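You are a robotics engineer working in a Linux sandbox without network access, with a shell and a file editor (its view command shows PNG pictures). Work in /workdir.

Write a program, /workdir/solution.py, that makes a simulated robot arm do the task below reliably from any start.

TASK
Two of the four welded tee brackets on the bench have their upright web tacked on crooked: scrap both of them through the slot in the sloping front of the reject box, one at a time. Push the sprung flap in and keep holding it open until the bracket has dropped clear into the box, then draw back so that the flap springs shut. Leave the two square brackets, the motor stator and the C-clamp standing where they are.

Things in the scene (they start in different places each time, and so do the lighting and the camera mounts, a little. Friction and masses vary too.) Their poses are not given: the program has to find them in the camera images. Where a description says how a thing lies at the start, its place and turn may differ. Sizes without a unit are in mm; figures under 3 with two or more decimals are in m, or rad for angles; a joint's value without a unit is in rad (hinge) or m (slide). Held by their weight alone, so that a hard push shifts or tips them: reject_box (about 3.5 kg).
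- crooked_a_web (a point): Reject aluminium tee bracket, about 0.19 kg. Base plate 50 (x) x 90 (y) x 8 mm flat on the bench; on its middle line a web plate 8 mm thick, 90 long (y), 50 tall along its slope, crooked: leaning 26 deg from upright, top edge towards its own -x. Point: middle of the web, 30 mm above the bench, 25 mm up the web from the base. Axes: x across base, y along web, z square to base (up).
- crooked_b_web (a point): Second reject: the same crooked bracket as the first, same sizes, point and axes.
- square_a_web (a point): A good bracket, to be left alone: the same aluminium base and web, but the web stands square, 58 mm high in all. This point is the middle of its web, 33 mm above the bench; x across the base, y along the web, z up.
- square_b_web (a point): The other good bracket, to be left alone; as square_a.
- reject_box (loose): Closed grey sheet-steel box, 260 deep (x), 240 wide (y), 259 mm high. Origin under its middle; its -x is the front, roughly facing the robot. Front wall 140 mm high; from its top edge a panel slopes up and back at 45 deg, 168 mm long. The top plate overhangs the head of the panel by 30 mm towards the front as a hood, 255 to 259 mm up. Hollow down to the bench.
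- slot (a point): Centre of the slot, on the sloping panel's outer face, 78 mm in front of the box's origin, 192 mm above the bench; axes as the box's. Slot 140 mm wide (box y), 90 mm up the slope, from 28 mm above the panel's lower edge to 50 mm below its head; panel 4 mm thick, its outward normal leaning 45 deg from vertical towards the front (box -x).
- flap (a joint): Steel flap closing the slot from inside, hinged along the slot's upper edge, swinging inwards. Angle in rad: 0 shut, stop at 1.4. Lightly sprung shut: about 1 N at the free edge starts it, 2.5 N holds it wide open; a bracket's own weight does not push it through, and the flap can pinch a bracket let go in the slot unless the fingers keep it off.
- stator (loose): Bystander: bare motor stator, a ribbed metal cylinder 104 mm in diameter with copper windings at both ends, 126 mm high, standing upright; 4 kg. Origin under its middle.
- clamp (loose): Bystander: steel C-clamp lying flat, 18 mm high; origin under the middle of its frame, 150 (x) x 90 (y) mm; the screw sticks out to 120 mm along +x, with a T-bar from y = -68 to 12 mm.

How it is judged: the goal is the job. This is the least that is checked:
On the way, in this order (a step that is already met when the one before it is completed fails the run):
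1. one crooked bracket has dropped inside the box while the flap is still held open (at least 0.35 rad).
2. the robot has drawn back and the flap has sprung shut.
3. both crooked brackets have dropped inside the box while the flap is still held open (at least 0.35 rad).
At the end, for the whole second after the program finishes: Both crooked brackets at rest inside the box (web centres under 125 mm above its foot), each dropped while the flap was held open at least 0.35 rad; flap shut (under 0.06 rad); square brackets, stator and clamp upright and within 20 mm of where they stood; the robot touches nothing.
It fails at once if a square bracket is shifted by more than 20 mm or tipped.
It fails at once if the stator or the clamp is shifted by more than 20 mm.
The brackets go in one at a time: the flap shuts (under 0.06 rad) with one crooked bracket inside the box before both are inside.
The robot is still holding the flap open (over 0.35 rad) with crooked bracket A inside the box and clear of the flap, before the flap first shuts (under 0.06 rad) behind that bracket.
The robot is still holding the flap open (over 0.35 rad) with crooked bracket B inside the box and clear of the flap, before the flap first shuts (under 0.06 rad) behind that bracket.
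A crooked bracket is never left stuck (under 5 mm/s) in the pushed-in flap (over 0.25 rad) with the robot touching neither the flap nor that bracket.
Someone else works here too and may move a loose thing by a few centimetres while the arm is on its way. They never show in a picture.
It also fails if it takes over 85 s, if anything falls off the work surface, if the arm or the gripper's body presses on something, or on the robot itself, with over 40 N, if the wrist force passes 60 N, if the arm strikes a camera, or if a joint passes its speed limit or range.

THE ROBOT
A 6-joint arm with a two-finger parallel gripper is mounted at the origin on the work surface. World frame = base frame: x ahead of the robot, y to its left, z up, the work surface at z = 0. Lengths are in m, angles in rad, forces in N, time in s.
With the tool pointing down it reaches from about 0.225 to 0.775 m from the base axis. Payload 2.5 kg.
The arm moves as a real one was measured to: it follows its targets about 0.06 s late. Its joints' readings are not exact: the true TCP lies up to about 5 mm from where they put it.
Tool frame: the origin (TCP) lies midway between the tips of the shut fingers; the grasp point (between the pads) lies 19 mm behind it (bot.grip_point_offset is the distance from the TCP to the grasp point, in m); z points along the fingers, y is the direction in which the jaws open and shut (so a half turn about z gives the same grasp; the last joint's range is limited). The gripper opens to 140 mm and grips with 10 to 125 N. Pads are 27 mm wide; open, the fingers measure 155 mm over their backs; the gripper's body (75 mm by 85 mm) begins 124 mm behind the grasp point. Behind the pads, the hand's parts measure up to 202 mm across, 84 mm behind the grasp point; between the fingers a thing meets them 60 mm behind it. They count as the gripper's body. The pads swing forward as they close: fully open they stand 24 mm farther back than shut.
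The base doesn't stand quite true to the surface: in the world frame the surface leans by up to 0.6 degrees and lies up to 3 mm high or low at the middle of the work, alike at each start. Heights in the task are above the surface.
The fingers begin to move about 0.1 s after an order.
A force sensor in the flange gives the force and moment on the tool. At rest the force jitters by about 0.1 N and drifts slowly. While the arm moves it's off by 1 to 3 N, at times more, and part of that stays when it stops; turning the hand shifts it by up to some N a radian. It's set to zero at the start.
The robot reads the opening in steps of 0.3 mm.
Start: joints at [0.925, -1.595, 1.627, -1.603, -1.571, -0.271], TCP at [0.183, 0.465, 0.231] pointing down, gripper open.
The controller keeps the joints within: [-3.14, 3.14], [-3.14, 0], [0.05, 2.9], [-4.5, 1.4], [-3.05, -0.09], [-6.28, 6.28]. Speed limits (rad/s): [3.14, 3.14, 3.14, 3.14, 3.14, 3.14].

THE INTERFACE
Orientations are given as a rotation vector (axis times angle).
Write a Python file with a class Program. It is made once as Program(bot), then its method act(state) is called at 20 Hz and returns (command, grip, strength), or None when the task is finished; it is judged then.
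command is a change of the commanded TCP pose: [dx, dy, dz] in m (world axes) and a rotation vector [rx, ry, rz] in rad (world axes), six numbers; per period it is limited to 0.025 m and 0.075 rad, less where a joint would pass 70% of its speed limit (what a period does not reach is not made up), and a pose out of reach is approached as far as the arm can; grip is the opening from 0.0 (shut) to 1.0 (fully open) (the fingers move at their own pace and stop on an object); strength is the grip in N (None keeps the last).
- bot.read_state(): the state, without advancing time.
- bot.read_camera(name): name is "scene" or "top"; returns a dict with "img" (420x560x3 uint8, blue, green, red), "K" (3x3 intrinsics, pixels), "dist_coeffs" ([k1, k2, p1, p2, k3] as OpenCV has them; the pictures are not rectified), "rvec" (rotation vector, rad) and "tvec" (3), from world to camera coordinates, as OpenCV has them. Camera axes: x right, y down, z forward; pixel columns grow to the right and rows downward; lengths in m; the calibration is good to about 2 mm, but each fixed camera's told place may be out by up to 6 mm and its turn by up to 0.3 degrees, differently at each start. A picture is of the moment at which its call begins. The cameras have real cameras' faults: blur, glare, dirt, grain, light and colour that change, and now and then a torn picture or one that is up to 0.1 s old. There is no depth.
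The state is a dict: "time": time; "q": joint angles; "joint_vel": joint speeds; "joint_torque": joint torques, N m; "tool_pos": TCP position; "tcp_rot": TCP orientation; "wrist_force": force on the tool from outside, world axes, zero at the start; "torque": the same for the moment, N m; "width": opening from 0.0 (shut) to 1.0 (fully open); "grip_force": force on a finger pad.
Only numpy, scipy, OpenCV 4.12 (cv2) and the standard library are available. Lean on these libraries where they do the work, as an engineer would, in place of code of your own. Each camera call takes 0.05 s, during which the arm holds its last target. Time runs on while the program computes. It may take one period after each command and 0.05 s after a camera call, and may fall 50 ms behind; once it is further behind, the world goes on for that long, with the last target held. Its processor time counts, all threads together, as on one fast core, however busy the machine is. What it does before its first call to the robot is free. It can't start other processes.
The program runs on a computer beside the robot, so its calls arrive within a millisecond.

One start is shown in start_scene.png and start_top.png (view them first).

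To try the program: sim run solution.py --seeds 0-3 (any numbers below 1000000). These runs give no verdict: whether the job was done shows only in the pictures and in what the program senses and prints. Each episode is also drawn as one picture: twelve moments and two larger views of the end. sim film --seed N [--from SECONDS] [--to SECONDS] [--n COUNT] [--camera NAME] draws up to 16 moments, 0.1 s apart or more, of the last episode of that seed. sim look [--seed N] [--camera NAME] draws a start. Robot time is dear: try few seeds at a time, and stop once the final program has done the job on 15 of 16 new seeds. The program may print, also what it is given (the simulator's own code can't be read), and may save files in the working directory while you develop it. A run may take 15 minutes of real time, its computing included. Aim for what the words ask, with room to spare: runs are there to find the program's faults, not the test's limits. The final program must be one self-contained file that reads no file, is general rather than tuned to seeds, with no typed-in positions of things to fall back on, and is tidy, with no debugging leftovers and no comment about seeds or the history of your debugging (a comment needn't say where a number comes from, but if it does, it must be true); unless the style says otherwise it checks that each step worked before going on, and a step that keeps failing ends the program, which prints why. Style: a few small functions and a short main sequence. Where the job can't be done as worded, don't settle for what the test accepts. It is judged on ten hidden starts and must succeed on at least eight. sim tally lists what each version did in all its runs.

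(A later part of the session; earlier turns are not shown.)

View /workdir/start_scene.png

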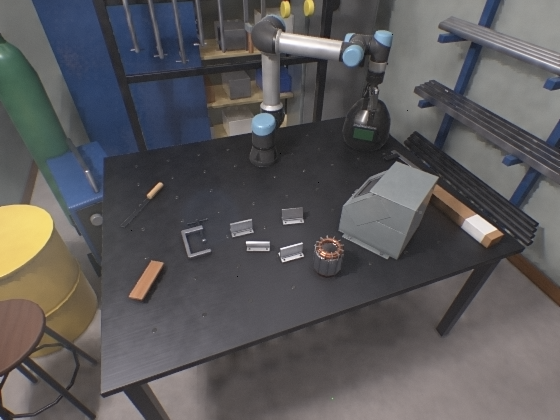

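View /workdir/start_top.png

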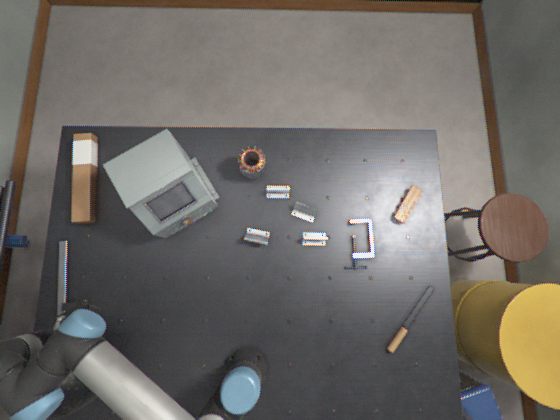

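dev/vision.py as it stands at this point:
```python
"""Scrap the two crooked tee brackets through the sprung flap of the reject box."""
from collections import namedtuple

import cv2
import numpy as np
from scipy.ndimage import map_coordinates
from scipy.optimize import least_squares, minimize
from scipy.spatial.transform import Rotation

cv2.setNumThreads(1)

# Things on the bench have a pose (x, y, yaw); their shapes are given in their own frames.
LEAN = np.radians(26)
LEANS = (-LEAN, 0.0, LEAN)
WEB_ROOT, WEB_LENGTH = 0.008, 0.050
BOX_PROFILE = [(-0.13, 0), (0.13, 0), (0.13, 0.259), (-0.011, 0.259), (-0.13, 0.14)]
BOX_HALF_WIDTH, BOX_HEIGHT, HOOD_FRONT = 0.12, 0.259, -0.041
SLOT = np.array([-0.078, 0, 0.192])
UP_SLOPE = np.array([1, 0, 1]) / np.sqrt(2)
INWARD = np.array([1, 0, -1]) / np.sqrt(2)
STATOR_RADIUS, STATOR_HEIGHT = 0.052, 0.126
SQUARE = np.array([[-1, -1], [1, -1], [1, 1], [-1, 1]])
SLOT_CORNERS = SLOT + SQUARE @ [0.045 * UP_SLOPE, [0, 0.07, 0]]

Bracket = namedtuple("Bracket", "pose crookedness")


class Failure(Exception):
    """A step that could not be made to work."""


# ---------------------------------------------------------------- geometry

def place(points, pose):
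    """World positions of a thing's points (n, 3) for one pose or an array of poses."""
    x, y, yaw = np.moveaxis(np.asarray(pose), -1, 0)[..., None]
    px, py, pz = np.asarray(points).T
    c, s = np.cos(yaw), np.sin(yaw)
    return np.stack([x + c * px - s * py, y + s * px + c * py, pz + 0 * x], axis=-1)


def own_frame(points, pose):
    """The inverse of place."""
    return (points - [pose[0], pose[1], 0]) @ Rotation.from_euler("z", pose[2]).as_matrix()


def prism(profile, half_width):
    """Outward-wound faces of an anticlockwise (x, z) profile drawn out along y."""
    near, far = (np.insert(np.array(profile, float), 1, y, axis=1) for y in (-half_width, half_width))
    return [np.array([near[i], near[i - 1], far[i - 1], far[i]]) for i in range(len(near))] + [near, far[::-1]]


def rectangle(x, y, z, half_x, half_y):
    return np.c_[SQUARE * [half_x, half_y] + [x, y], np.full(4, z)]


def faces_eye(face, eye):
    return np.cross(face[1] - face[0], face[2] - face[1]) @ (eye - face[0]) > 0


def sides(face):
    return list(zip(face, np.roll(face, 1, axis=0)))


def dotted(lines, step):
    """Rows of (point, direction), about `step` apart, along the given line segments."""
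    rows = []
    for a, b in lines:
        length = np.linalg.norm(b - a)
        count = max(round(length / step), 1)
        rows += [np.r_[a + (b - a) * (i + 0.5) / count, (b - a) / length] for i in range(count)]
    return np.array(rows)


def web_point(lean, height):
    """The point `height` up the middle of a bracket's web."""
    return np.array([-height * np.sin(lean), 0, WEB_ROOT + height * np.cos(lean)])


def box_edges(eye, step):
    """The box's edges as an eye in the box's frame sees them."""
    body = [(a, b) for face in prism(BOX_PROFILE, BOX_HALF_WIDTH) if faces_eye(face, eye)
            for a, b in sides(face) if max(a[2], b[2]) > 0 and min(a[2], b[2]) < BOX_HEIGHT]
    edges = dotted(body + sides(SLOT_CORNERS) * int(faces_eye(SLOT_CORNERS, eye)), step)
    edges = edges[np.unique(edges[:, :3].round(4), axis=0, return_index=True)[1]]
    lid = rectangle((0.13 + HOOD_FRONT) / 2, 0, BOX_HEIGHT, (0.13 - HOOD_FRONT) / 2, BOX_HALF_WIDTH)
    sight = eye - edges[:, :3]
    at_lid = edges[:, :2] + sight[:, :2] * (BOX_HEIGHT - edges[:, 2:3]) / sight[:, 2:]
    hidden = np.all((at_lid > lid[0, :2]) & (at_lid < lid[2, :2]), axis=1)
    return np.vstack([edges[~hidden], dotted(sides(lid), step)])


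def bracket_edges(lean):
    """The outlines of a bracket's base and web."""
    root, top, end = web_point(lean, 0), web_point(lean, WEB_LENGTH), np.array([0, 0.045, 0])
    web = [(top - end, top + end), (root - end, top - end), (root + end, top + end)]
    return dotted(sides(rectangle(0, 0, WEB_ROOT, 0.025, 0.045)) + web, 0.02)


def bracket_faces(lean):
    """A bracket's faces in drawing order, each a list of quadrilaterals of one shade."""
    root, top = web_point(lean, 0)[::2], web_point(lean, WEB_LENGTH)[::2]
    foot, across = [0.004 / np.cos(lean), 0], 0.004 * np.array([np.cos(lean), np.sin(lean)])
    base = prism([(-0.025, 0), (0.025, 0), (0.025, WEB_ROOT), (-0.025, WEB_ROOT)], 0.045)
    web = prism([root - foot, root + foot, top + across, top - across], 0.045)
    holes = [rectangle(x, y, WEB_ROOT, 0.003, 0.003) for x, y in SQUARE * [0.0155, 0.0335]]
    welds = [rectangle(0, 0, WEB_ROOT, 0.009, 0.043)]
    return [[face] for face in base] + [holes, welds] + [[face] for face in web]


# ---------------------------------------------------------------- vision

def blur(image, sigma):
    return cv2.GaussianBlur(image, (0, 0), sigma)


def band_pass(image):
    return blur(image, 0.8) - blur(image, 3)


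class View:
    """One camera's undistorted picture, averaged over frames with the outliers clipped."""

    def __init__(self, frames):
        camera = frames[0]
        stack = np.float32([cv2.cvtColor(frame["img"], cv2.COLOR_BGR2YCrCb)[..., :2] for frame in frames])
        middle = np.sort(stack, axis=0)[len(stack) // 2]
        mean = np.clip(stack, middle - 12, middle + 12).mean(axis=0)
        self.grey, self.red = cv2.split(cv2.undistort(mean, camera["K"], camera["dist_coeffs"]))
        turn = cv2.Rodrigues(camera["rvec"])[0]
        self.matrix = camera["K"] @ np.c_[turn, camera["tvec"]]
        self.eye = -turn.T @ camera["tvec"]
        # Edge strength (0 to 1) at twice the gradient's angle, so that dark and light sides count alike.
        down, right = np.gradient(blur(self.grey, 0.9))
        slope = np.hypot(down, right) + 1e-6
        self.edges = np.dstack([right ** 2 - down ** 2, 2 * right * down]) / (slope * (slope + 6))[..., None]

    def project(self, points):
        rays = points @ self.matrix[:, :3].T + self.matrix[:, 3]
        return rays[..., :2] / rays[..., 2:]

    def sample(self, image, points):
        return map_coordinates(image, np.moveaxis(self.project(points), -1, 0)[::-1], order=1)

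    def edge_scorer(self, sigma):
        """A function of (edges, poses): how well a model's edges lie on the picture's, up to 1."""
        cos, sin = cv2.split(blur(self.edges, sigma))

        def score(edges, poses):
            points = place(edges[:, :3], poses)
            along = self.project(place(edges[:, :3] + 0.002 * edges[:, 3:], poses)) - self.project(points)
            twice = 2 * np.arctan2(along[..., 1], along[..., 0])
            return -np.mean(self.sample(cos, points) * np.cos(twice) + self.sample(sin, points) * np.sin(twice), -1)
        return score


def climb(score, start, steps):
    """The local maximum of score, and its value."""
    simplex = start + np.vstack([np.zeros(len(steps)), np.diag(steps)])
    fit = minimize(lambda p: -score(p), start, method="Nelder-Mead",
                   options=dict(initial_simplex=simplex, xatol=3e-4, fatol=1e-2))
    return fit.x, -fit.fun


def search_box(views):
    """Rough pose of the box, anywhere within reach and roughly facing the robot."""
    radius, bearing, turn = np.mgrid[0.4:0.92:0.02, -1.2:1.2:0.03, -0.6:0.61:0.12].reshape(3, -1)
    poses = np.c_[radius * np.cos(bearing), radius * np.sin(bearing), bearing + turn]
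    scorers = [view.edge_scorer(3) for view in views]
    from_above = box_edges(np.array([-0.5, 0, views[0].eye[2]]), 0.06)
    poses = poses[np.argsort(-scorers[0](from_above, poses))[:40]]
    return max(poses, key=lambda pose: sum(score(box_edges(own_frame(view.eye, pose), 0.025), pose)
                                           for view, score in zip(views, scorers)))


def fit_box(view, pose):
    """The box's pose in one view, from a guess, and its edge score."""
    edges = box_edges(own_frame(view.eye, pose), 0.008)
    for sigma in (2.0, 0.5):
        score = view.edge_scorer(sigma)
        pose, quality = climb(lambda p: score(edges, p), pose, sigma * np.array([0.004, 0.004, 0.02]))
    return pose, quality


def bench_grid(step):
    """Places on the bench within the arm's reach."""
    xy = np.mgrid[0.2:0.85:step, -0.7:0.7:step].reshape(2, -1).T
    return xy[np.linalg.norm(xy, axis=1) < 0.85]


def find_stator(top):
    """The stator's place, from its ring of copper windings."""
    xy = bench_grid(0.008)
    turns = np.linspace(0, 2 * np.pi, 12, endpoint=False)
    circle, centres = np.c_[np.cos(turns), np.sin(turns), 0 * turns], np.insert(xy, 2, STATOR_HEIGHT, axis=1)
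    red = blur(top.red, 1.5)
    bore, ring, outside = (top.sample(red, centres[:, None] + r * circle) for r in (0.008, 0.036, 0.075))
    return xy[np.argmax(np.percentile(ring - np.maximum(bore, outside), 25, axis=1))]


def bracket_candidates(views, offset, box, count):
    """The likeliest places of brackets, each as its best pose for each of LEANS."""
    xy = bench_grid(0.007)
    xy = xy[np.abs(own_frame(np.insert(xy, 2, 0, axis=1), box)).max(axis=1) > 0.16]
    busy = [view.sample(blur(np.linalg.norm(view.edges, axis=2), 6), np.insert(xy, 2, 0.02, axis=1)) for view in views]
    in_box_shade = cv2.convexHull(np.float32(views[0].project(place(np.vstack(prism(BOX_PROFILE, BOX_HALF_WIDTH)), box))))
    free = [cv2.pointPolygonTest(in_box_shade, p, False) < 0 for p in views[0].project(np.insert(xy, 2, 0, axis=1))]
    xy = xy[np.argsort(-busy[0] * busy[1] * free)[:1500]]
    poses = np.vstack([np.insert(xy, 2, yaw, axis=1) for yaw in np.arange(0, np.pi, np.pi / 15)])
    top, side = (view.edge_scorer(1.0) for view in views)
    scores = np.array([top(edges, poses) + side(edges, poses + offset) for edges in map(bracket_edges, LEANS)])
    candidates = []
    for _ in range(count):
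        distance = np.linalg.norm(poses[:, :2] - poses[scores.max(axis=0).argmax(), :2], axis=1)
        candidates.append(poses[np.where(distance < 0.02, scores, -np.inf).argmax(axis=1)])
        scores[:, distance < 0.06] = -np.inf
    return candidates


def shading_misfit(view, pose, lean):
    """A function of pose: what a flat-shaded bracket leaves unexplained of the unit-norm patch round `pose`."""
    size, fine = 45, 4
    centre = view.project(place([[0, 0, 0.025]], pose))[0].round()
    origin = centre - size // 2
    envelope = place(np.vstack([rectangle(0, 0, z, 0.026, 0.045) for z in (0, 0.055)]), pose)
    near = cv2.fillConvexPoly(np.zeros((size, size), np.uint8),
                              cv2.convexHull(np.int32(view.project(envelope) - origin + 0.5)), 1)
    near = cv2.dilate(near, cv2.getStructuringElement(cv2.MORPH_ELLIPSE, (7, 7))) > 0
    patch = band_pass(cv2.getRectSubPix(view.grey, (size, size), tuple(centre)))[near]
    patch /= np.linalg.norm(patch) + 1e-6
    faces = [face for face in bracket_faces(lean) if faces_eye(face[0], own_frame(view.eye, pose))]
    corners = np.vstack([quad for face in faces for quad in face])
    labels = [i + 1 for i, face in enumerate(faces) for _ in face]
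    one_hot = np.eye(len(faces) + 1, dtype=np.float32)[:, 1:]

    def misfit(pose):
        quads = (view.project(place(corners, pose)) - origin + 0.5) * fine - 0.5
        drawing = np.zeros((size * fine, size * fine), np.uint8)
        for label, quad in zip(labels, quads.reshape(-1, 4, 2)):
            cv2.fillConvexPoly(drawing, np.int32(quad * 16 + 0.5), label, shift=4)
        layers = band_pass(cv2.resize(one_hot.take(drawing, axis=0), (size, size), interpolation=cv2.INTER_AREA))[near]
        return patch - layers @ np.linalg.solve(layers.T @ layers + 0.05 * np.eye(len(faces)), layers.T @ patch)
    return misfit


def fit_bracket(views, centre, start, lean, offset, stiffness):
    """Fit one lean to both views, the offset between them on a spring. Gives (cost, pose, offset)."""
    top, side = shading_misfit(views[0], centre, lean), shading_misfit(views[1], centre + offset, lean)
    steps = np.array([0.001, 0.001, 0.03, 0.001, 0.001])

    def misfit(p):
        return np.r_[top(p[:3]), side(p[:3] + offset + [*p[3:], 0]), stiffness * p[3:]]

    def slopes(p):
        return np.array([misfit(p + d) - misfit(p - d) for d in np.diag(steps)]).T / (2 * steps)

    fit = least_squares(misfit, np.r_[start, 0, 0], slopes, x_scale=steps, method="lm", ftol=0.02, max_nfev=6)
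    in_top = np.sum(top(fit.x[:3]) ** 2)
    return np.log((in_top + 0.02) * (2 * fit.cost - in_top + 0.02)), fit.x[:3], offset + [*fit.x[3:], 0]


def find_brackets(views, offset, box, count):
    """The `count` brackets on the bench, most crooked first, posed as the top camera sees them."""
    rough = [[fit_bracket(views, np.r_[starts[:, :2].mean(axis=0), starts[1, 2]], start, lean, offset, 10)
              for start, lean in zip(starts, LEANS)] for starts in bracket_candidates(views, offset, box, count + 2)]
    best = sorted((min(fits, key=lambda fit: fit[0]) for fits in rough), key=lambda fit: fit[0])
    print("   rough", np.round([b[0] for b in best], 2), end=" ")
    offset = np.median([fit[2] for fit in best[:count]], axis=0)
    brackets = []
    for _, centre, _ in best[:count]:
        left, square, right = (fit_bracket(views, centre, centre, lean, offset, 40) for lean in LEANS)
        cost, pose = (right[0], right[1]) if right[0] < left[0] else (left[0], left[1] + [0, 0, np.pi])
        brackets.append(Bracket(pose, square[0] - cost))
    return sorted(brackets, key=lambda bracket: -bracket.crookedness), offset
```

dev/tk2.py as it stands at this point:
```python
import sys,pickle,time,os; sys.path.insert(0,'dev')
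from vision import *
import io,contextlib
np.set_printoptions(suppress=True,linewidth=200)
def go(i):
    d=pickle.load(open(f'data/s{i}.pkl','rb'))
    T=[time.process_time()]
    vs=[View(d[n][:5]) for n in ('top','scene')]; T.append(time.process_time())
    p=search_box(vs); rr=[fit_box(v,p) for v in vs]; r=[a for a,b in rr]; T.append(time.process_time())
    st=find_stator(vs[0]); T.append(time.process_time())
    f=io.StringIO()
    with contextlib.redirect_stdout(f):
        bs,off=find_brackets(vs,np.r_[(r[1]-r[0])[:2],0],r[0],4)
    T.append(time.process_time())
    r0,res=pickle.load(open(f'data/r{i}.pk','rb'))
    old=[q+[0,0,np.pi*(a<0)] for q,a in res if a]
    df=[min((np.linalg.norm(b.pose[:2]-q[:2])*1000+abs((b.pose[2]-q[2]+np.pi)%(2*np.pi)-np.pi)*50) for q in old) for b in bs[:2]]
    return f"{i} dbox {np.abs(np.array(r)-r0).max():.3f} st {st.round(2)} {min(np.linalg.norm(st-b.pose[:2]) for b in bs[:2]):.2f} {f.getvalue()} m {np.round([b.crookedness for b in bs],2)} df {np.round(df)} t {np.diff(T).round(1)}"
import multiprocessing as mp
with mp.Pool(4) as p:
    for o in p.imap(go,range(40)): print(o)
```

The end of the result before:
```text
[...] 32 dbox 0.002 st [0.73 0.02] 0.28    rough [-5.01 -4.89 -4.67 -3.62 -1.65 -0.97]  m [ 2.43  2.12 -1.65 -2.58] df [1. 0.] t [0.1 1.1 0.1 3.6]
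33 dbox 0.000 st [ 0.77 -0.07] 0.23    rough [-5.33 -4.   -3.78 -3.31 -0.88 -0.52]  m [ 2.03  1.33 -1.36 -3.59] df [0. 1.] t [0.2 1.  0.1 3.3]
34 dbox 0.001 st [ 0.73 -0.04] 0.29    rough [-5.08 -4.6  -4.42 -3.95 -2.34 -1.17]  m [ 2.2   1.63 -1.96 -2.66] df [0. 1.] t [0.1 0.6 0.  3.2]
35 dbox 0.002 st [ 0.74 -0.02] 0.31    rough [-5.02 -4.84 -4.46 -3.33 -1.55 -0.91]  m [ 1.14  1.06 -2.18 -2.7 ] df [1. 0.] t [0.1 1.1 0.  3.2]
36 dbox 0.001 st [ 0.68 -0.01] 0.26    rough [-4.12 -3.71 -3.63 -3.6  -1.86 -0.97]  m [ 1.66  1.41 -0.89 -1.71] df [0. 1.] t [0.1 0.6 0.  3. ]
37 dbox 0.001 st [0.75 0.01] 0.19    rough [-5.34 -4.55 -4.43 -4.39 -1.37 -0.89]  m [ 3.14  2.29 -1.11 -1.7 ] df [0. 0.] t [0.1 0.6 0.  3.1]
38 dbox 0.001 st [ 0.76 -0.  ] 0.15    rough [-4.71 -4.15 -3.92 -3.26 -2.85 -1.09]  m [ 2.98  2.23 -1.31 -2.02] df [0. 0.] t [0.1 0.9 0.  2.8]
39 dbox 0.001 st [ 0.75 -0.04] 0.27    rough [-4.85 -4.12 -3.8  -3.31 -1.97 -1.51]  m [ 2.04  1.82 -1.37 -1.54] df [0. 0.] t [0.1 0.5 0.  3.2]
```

```bash
cd /workdir; python3 - <<'E'
s=open('dev/vision.py').read()
a=s.index('def bracket_candidates'); b=s.index('    poses = np.vstack([np.insert(xy, 2, yaw')
s=s[:a]+'''def at_height(xy, z):
    return np.insert(xy, 2, z, axis=1)


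def turned(xy, yaws):
    """Poses: each place with each yaw."""
    return np.vstack([np.insert(xy, 2, yaw, axis=1) for yaw in yaws])


def open_bench(top, box, step):
    """Places on the bench that the box does not hide from the top camera."""
    xy = bench_grid(step)
    outline = Delaunay(top.project(place(np.vstack(prism(BOX_PROFILE, BOX_HALF_WIDTH + 0.03)), box)))
    return xy[outline.find_simplex(top.project(at_height(xy, 0))) < 0]


def find_clamp(views, offset, box):
    """The clamp's pose, from the three bars of its frame."""
    bars = dotted(sides(rectangle(0, 0, 0.018, 0.066, 0.036))[2:] + [rectangle(0, 0, 0.018, 0.066, 0.036)[[3, 0]]], 0.03)
    poses = turned(open_bench(views[0], box, 0.012), np.arange(0, 2 * np.pi, 0.2))
    top, side = (view.edge_scorer(2.0) for view in views)
    poses = poses[np.argsort(-top(bars, poses))[:500]]
    return poses[np.argmax(top(bars, poses) + side(bars, poses + offset))]


def bracket_candidates(views, offset, xy, count):
    """The likeliest of the places xy for a bracket, each as its best pose for each of LEANS."""
    busy = [view.sample(blur(np.linalg.norm(view.edges, axis=2), 6), at_height(xy, 0.02)) for view in views]
    xy = xy[np.argsort(-busy[0] * busy[1])[:1200]]
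'''+s[b:]
s=s.replace('poses = np.vstack([np.insert(xy, 2, yaw, axis=1) for yaw in np.arange(0, np.pi, np.pi / 15)])','poses = turned(xy, np.arange(0, np.pi, np.pi / 15))')
s=s.replace('from scipy.spatial.tr','from scipy.spatial import Delaunay\nfrom scipy.spatial.tr')
s=s.replace('def find_brackets(views, offset, box, count)','def find_brackets(views, offset, xy, count)').replace('bracket_candidates(views, offset, box, count + 2)','bracket_candidates(views, offset, xy, count + 1)')
s=s.replace('''    bars = dotted(sides(rectangle(0, 0, 0.018, 0.066, 0.036))[2:] + [rectangle(0, 0, 0.018, 0.066, 0.036)[[3, 0]]], 0.03)''','''    a, b, c, d = rectangle(0, 0, 0.018, 0.066, 0.036)
    bars = dotted([(b, c), (c, d), (d, a)], 0.025)''')
open('dev/vision.py','w').write(s)
s=open('dev/tk2.py').read()
s=s.replace("st=find_stator(vs[0]);","""st=find_stator(vs[0]); off=np.r_[(r[1]-r[0])[:2],0]; cl=find_clamp(vs,off,r[0]); xy=open_bench(vs[0],r[0],.007)
    xy=xy[(np.linalg.norm(xy-st,axis=1)>.07)&np.any(abs(own_frame(at_height(xy,0),cl)[:,:2])>[.095,.065],axis=1)]
   """).replace("np.r_[(r[1]-r[0])[:2],0],r[0],4","off,xy,4").replace("    r0,res=","""    im=cv2.cvtColor(cv2.resize(vs[0].grey,None,fx=1.5,fy=1.5).clip(0,255).astype('u1'),8); P=lambda x:(vs[0].project(x)*1.5).astype('i4')
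    cv2.polylines(im,[P(place(rectangle(0,0,.018,.075,.045),cl))[[1,2,3,0]]],False,(255,0,0))
    cv2.circle(im,tuple(P(np.r_[st,.126])),20,(0,255,255))
    for k,b in enumerate(bs): cv2.polylines(im,[P(place(rectangle(0,0,.008,.03,.05),b.pose))],True,(0,0,255) if k<2 else (0,255,0))
    cv2.imwrite(f'/tmp/o{i}.png',im[170:430,290:600])
    r0,res=""").replace("st {st.round(2)}","cl {cl.round(2)}")
s+="""
cv2.imwrite('pics/m.png',np.vstack([np.hstack([cv2.imread(f'/tmp/o{r*7+c}.png' if r*7+c<40 else '/tmp/o0.png') for c in range(7)]) for r in range(6)]))
"""
open('dev/tk2.py','w').write(s)
E
OMP_NUM_THREADS=1 python3 dev/tk2.py
```

View /workdir/pics/m.png

```text
0 dbox 0.003 cl [ 0.49 -0.41  3.4 ] 0.31    rough [-4.41 -4.36 -4.2  -3.86 -1.47]  m [ 1.26  0.46 -1.66 -2.28] df [0. 0.] t [0.8 1.6 2.6 4.7]
1 dbox 0.001 cl [ 0.45 -0.4   3.  ] 0.30    rough [-4.84 -4.07 -3.94 -3.04 -0.74]  m [ 2.2   1.91 -0.58 -2.32] df [0. 2.] t [0.5 1.4 2.8 3.5]
2 dbox 0.002 cl [ 0.45 -0.41  2.8 ] 0.15    rough [-4.8  -4.4  -4.37 -2.92 -1.44]  m [ 1.92  1.16 -1.08 -1.66] df [1. 1.] t [0.7 1.5 2.8 3.8]
3 dbox 0.001 cl [ 0.49 -0.45  3.4 ] 0.25    rough [-5.14 -4.18 -3.91 -3.37 -0.71]  m [ 2.83  1.22 -1.55 -1.92] df [0. 0.] t [0.5 1.6 2.7 2.9]
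4 dbox 0.001 cl [ 0.44 -0.44  3.  ] 0.18    rough [-4.63 -4.15 -3.98 -3.91 -0.43]  m [ 2.73  2.39 -1.33 -2.74] df [0. 1.] t [0.2 1.1 3.7 4.4]
5 dbox 0.001 cl [ 0.39 -0.44  3.  ] 0.21    rough [-4.53 -4.16 -4.02 -3.5  -1.94]  m [ 2.23  2.15 -1.74 -2.28] df [0. 0.] t [0.1 0.8 3.3 3.3]
6 dbox 0.001 cl [ 0.45 -0.42  3.  ] 0.22    rough [-4.73 -4.31 -4.18 -4.13 -1.05]  m [ 1.8   1.47 -1.8  -1.8 ] df [0. 0.] t [0.2 3.  1.4 3.3]
7 dbox 0.002 cl [ 0.46 -0.4   3.  ] 0.12    rough [-4.35 -3.46 -3.09 -2.87 -0.7 ]  m [ 1.25  1.02 -1.16 -1.9 ] df [0. 0.] t [0.2 2.3 1.2 4.1]
8 dbox 0.001 cl [ 0.46 -0.42  3.  ] 0.18    rough [-5.22 -4.1  -4.08 -3.63 -0.5 ]  m [ 3.19  1.77 -1.9  -2.25] df [0. 0.] t [0.1 0.6 1.5 3. ]
9 dbox 0.001 cl [ 0.45 -0.41  3.2 ] 0.20    rough [-4.75 -4.42 -4.31 -4.25 -1.33]  m [ 2.79  1.88 -1.34 -2.27] df [0. 0.] t [0.1 1.3 1.3 3.3]
10 dbox 0.000 cl [ 0.44 -0.47  2.8 ] 0.23    rough [-4.33 -3.93 -3.9  -2.96 -1.6 ]  m [ 0.49  0.24 -1.41 -2.31] df [0. 0.] t [0.3 1.  1.9 2.7]
11 dbox 0.001 cl [ 0.48 -0.42  3.2 ] 0.38    rough [-4.38 -4.17 -4.06 -3.87 -1.03]  m [ 1.71  0.32 -1.63 -2.06] df [0. 0.] t [0.2 1.  2.  4.5]
12 dbox 0.002 cl [ 0.42 -0.45  2.6 ] 0.30    rough [-4.99 -3.87 -3.79 -3.36 -1.55]  m [ 2.68  2.27 -0.78 -1.72] df [  0. 165.] t [0.1 0.6 1.2 4.5]
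13 dbox 0.002 cl [ 0.51 -0.42  3.2 ] 0.26    rough [-5.51 -5.28 -5.1  -4.02 -1.42]  m [ 2.74  2.59 -1.45 -2.08] df [0. 0.] t [0.1 0.6 1.1 3.3]
14 dbox 0.001 cl [ 0.48 -0.44  3.4 ] 0.36    rough [-4.96 -3.88 -3.72 -2.25 -1.4 ]  m [ 1.58  1.23 -1.85 -2.57] df [  0. 265.] t [0.1 0.6 1.3 3.3]
15 dbox 0.002 cl [ 0.4  -0.42  2.8 ] 0.25    rough [-5.09 -5.03 -3.91 -3.44 -1.35]  m [ 1.98  1.44 -1.54 -2.46] df [1. 0.] t [0.1 0.6 0.8 2.7]
16 dbox 0.001 cl [ 0.48 -0.45  3.2 ] 0.16    rough [-4.65 -3.93 -3.27 -3.26 -1.77]  m [ 2.43  0.92 -1.44 -1.45] df [0. 0.] t [0.2 1.6 2.5 3.4]
17 dbox 0.001 cl [ 0.44 -0.45  3.4 ] 0.25    rough [-4.81 -4.23 -4.14 -3.93 -1.04]  m [ 1.91  1.23 -2.11 -2.47] df [0. 0.] t [0.1 1.2 2.1 2.9]
18 dbox 0.003 cl [ 0.46 -0.45  3.  ] 0.28    rough [-5.28 -4.67 -4.43 -4.4  -1.23]  m [ 2.65  2.16 -2.15 -2.56] df [0. 0.] t [0.1 0.6 1.9 2.9]
19 dbox 0.001 cl [ 0.45 -0.44  2.8 ] 0.27    rough [-3.68 -3.33 -3.28 -3.06 -1.61]  m [ 1.33  0.23 -0.97 -1.49] df [0. 5.] t [0.2 1.4 0.7 2.9]
20 dbox 0.001 cl [ 0.44 -0.48  2.8 ] 0.26    rough [-4.11 -3.48 -3.12 -2.76 -1.74]  m [ 1.77  1.73 -0.6  -1.39] df [0. 0.] t [0.1 1.2 3.2 2.7]
21 dbox 0.002 cl [ 0.43 -0.56  2.6 ] 0.45    rough [-4.39 -4.07 -3.39 -3.34 -1.6 ]  m [ 2.12  1.14 -1.23 -1.39] df [0. 0.] t [0.1 1.4 3.  3.4]
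22 dbox 0.004 cl [ 0.5 -0.4  3.2] 0.35    rough [-4.23 -4.16 -3.68 -3.31 -0.73]  m [ 1.63  1.42 -0.82 -2.27] df [1. 0.] t [0.2 0.6 3.  2.9]
23 dbox 0.001 cl [ 0.48 -0.44  3.4 ] 0.19    rough [-4.75 -4.28 -3.38 -3.24 -0.64]  m [ 2.55  1.37 -1.   -1.02] df [1. 0.] t [0.2 1.1 2.3 2.9]
24 dbox 0.001 cl [ 0.48 -0.45  3.4 ] 0.29    rough [-4.94 -4.78 -3.68 -3.68 -0.88]  m [ 2.31  2.29 -1.14 -1.83] df [0. 0.] t [0.1 0.6 0.9 3.8]
25 dbox 0.002 cl [ 0.5  -0.41  3.2 ] 0.27    rough [-4.9  -3.73 -3.71 -3.41 -1.44]  m [ 2.21  1.43 -0.5  -2.42] df [0. 1.] t [0.2 0.9 1.3 3.1]
26 dbox 0.002 cl [ 0.49 -0.47  3.  ] 0.24    rough [-4.72 -4.57 -4.44 -1.86 -1.64]  m [ 2.52  2.18 -0.43 -1.25] df [0. 1.] t [0.1 0.7 1.2 2.7]
27 dbox 0.001 cl [ 0.43 -0.46  3.2 ] 0.31    rough [-4.24 -3.89 -3.74 -3.28 -0.79]  m [ 2.04  1.29 -1.42 -1.72] df [0. 0.] t [0.1 0.6 1.3 3.3]
28 dbox 0.001 cl [ 0.45 -0.46  3.2 ] 0.13    rough [-5.22 -4.96 -4.91 -4.84 -1.55]  m [ 3.39  2.96 -1.72 -1.83] df [0. 0.] t [0.1 0.7 2.2 3.9]
29 dbox 0.001 cl [ 0.5  -0.46  3.  ] 0.31    rough [-5.89 -4.55 -3.9  -3.83 -1.44]  m [ 3.32  1.36 -1.51 -2.29] df [0. 0.] t [0.2 1.2 2.1 4.9]
30 dbox 0.001 cl [ 0.45 -0.39  3.  ] 0.22    rough [-5.48 -5.38 -4.1  -3.69 -1.6 ]  m [ 3.05  2.88 -2.02 -2.13] df [0. 0.] t [0.1 1.  1.9 3. ]
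31 dbox 0.001 cl [ 0.48 -0.42  3.4 ] 0.24    rough [-4.54 -3.94 -3.71 -2.89 -2.45]  m [ 1.83  1.09 -1.11 -1.39] df [0. 0.] t [0.2 1.1 1.4 4.8]
32 dbox 0.002 cl [ 0.5  -0.45  3.4 ] 0.28    rough [-5.01 -4.89 -4.67 -3.62 -0.38]  m [ 2.43  2.12 -1.65 -2.58] df [1. 0.] t [0.2 1.4 2.1 4. ]
33 dbox 0.000 cl [ 0.49 -0.42  3.4 ] 0.23    rough [-5.33 -4.   -3.78 -3.31 -2.63]  m [ 2.03  1.33 -1.36 -3.59] df [0. 1.] t [0.1 0.8 1.4 3.2]
34 dbox 0.001 cl [ 0.42 -0.42  2.8 ] 0.29    rough [-5.08 -4.6  -4.42 -3.95 -1.73]  m [ 2.2   1.63 -1.96 -2.66] df [0. 1.] t [0.4 1.8 1.5 5.2]
35 dbox 0.002 cl [ 0.38 -0.56  2.6 ] 0.31    rough [-5.02 -4.84 -4.46 -3.33 -0.87]  m [ 1.14  1.06 -2.18 -2.7 ] df [1. 0.] t [0.2 1.2 0.7 3.6]
36 dbox 0.001 cl [ 0.43 -0.48  2.6 ] 0.26    rough [-4.12 -3.71 -3.63 -3.6  -0.53]  m [ 1.66  1.41 -0.89 -1.71] df [0. 1.] t [0.1 0.8 3.4 3.5]
37 dbox 0.001 cl [ 0.42 -0.46  2.8 ] 0.19    rough [-5.34 -4.55 -4.43 -4.39 -1.34]  m [ 3.14  2.29 -1.11 -1.7 ] df [0. 0.] t [0.1 2.3 1.3 3.7]
38 dbox 0.001 cl [ 0.43 -0.45  2.8 ] 0.15    rough [-4.71 -4.15 -3.92 -3.26 -1.46]  m [ 2.98  2.23 -1.31 -2.02] df [0. 0.] t [0.4 2.4 1.8 4. ]
39 dbox 0.001 cl [ 0.44 -0.41  3.2 ] 0.27    rough [-4.85 -4.12 -3.8  -3.31 -1.51]  m [ 2.04  1.82 -1.37 -1.54] df [0. 0.] t [0.2 1.5 1.8 5.5]
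```

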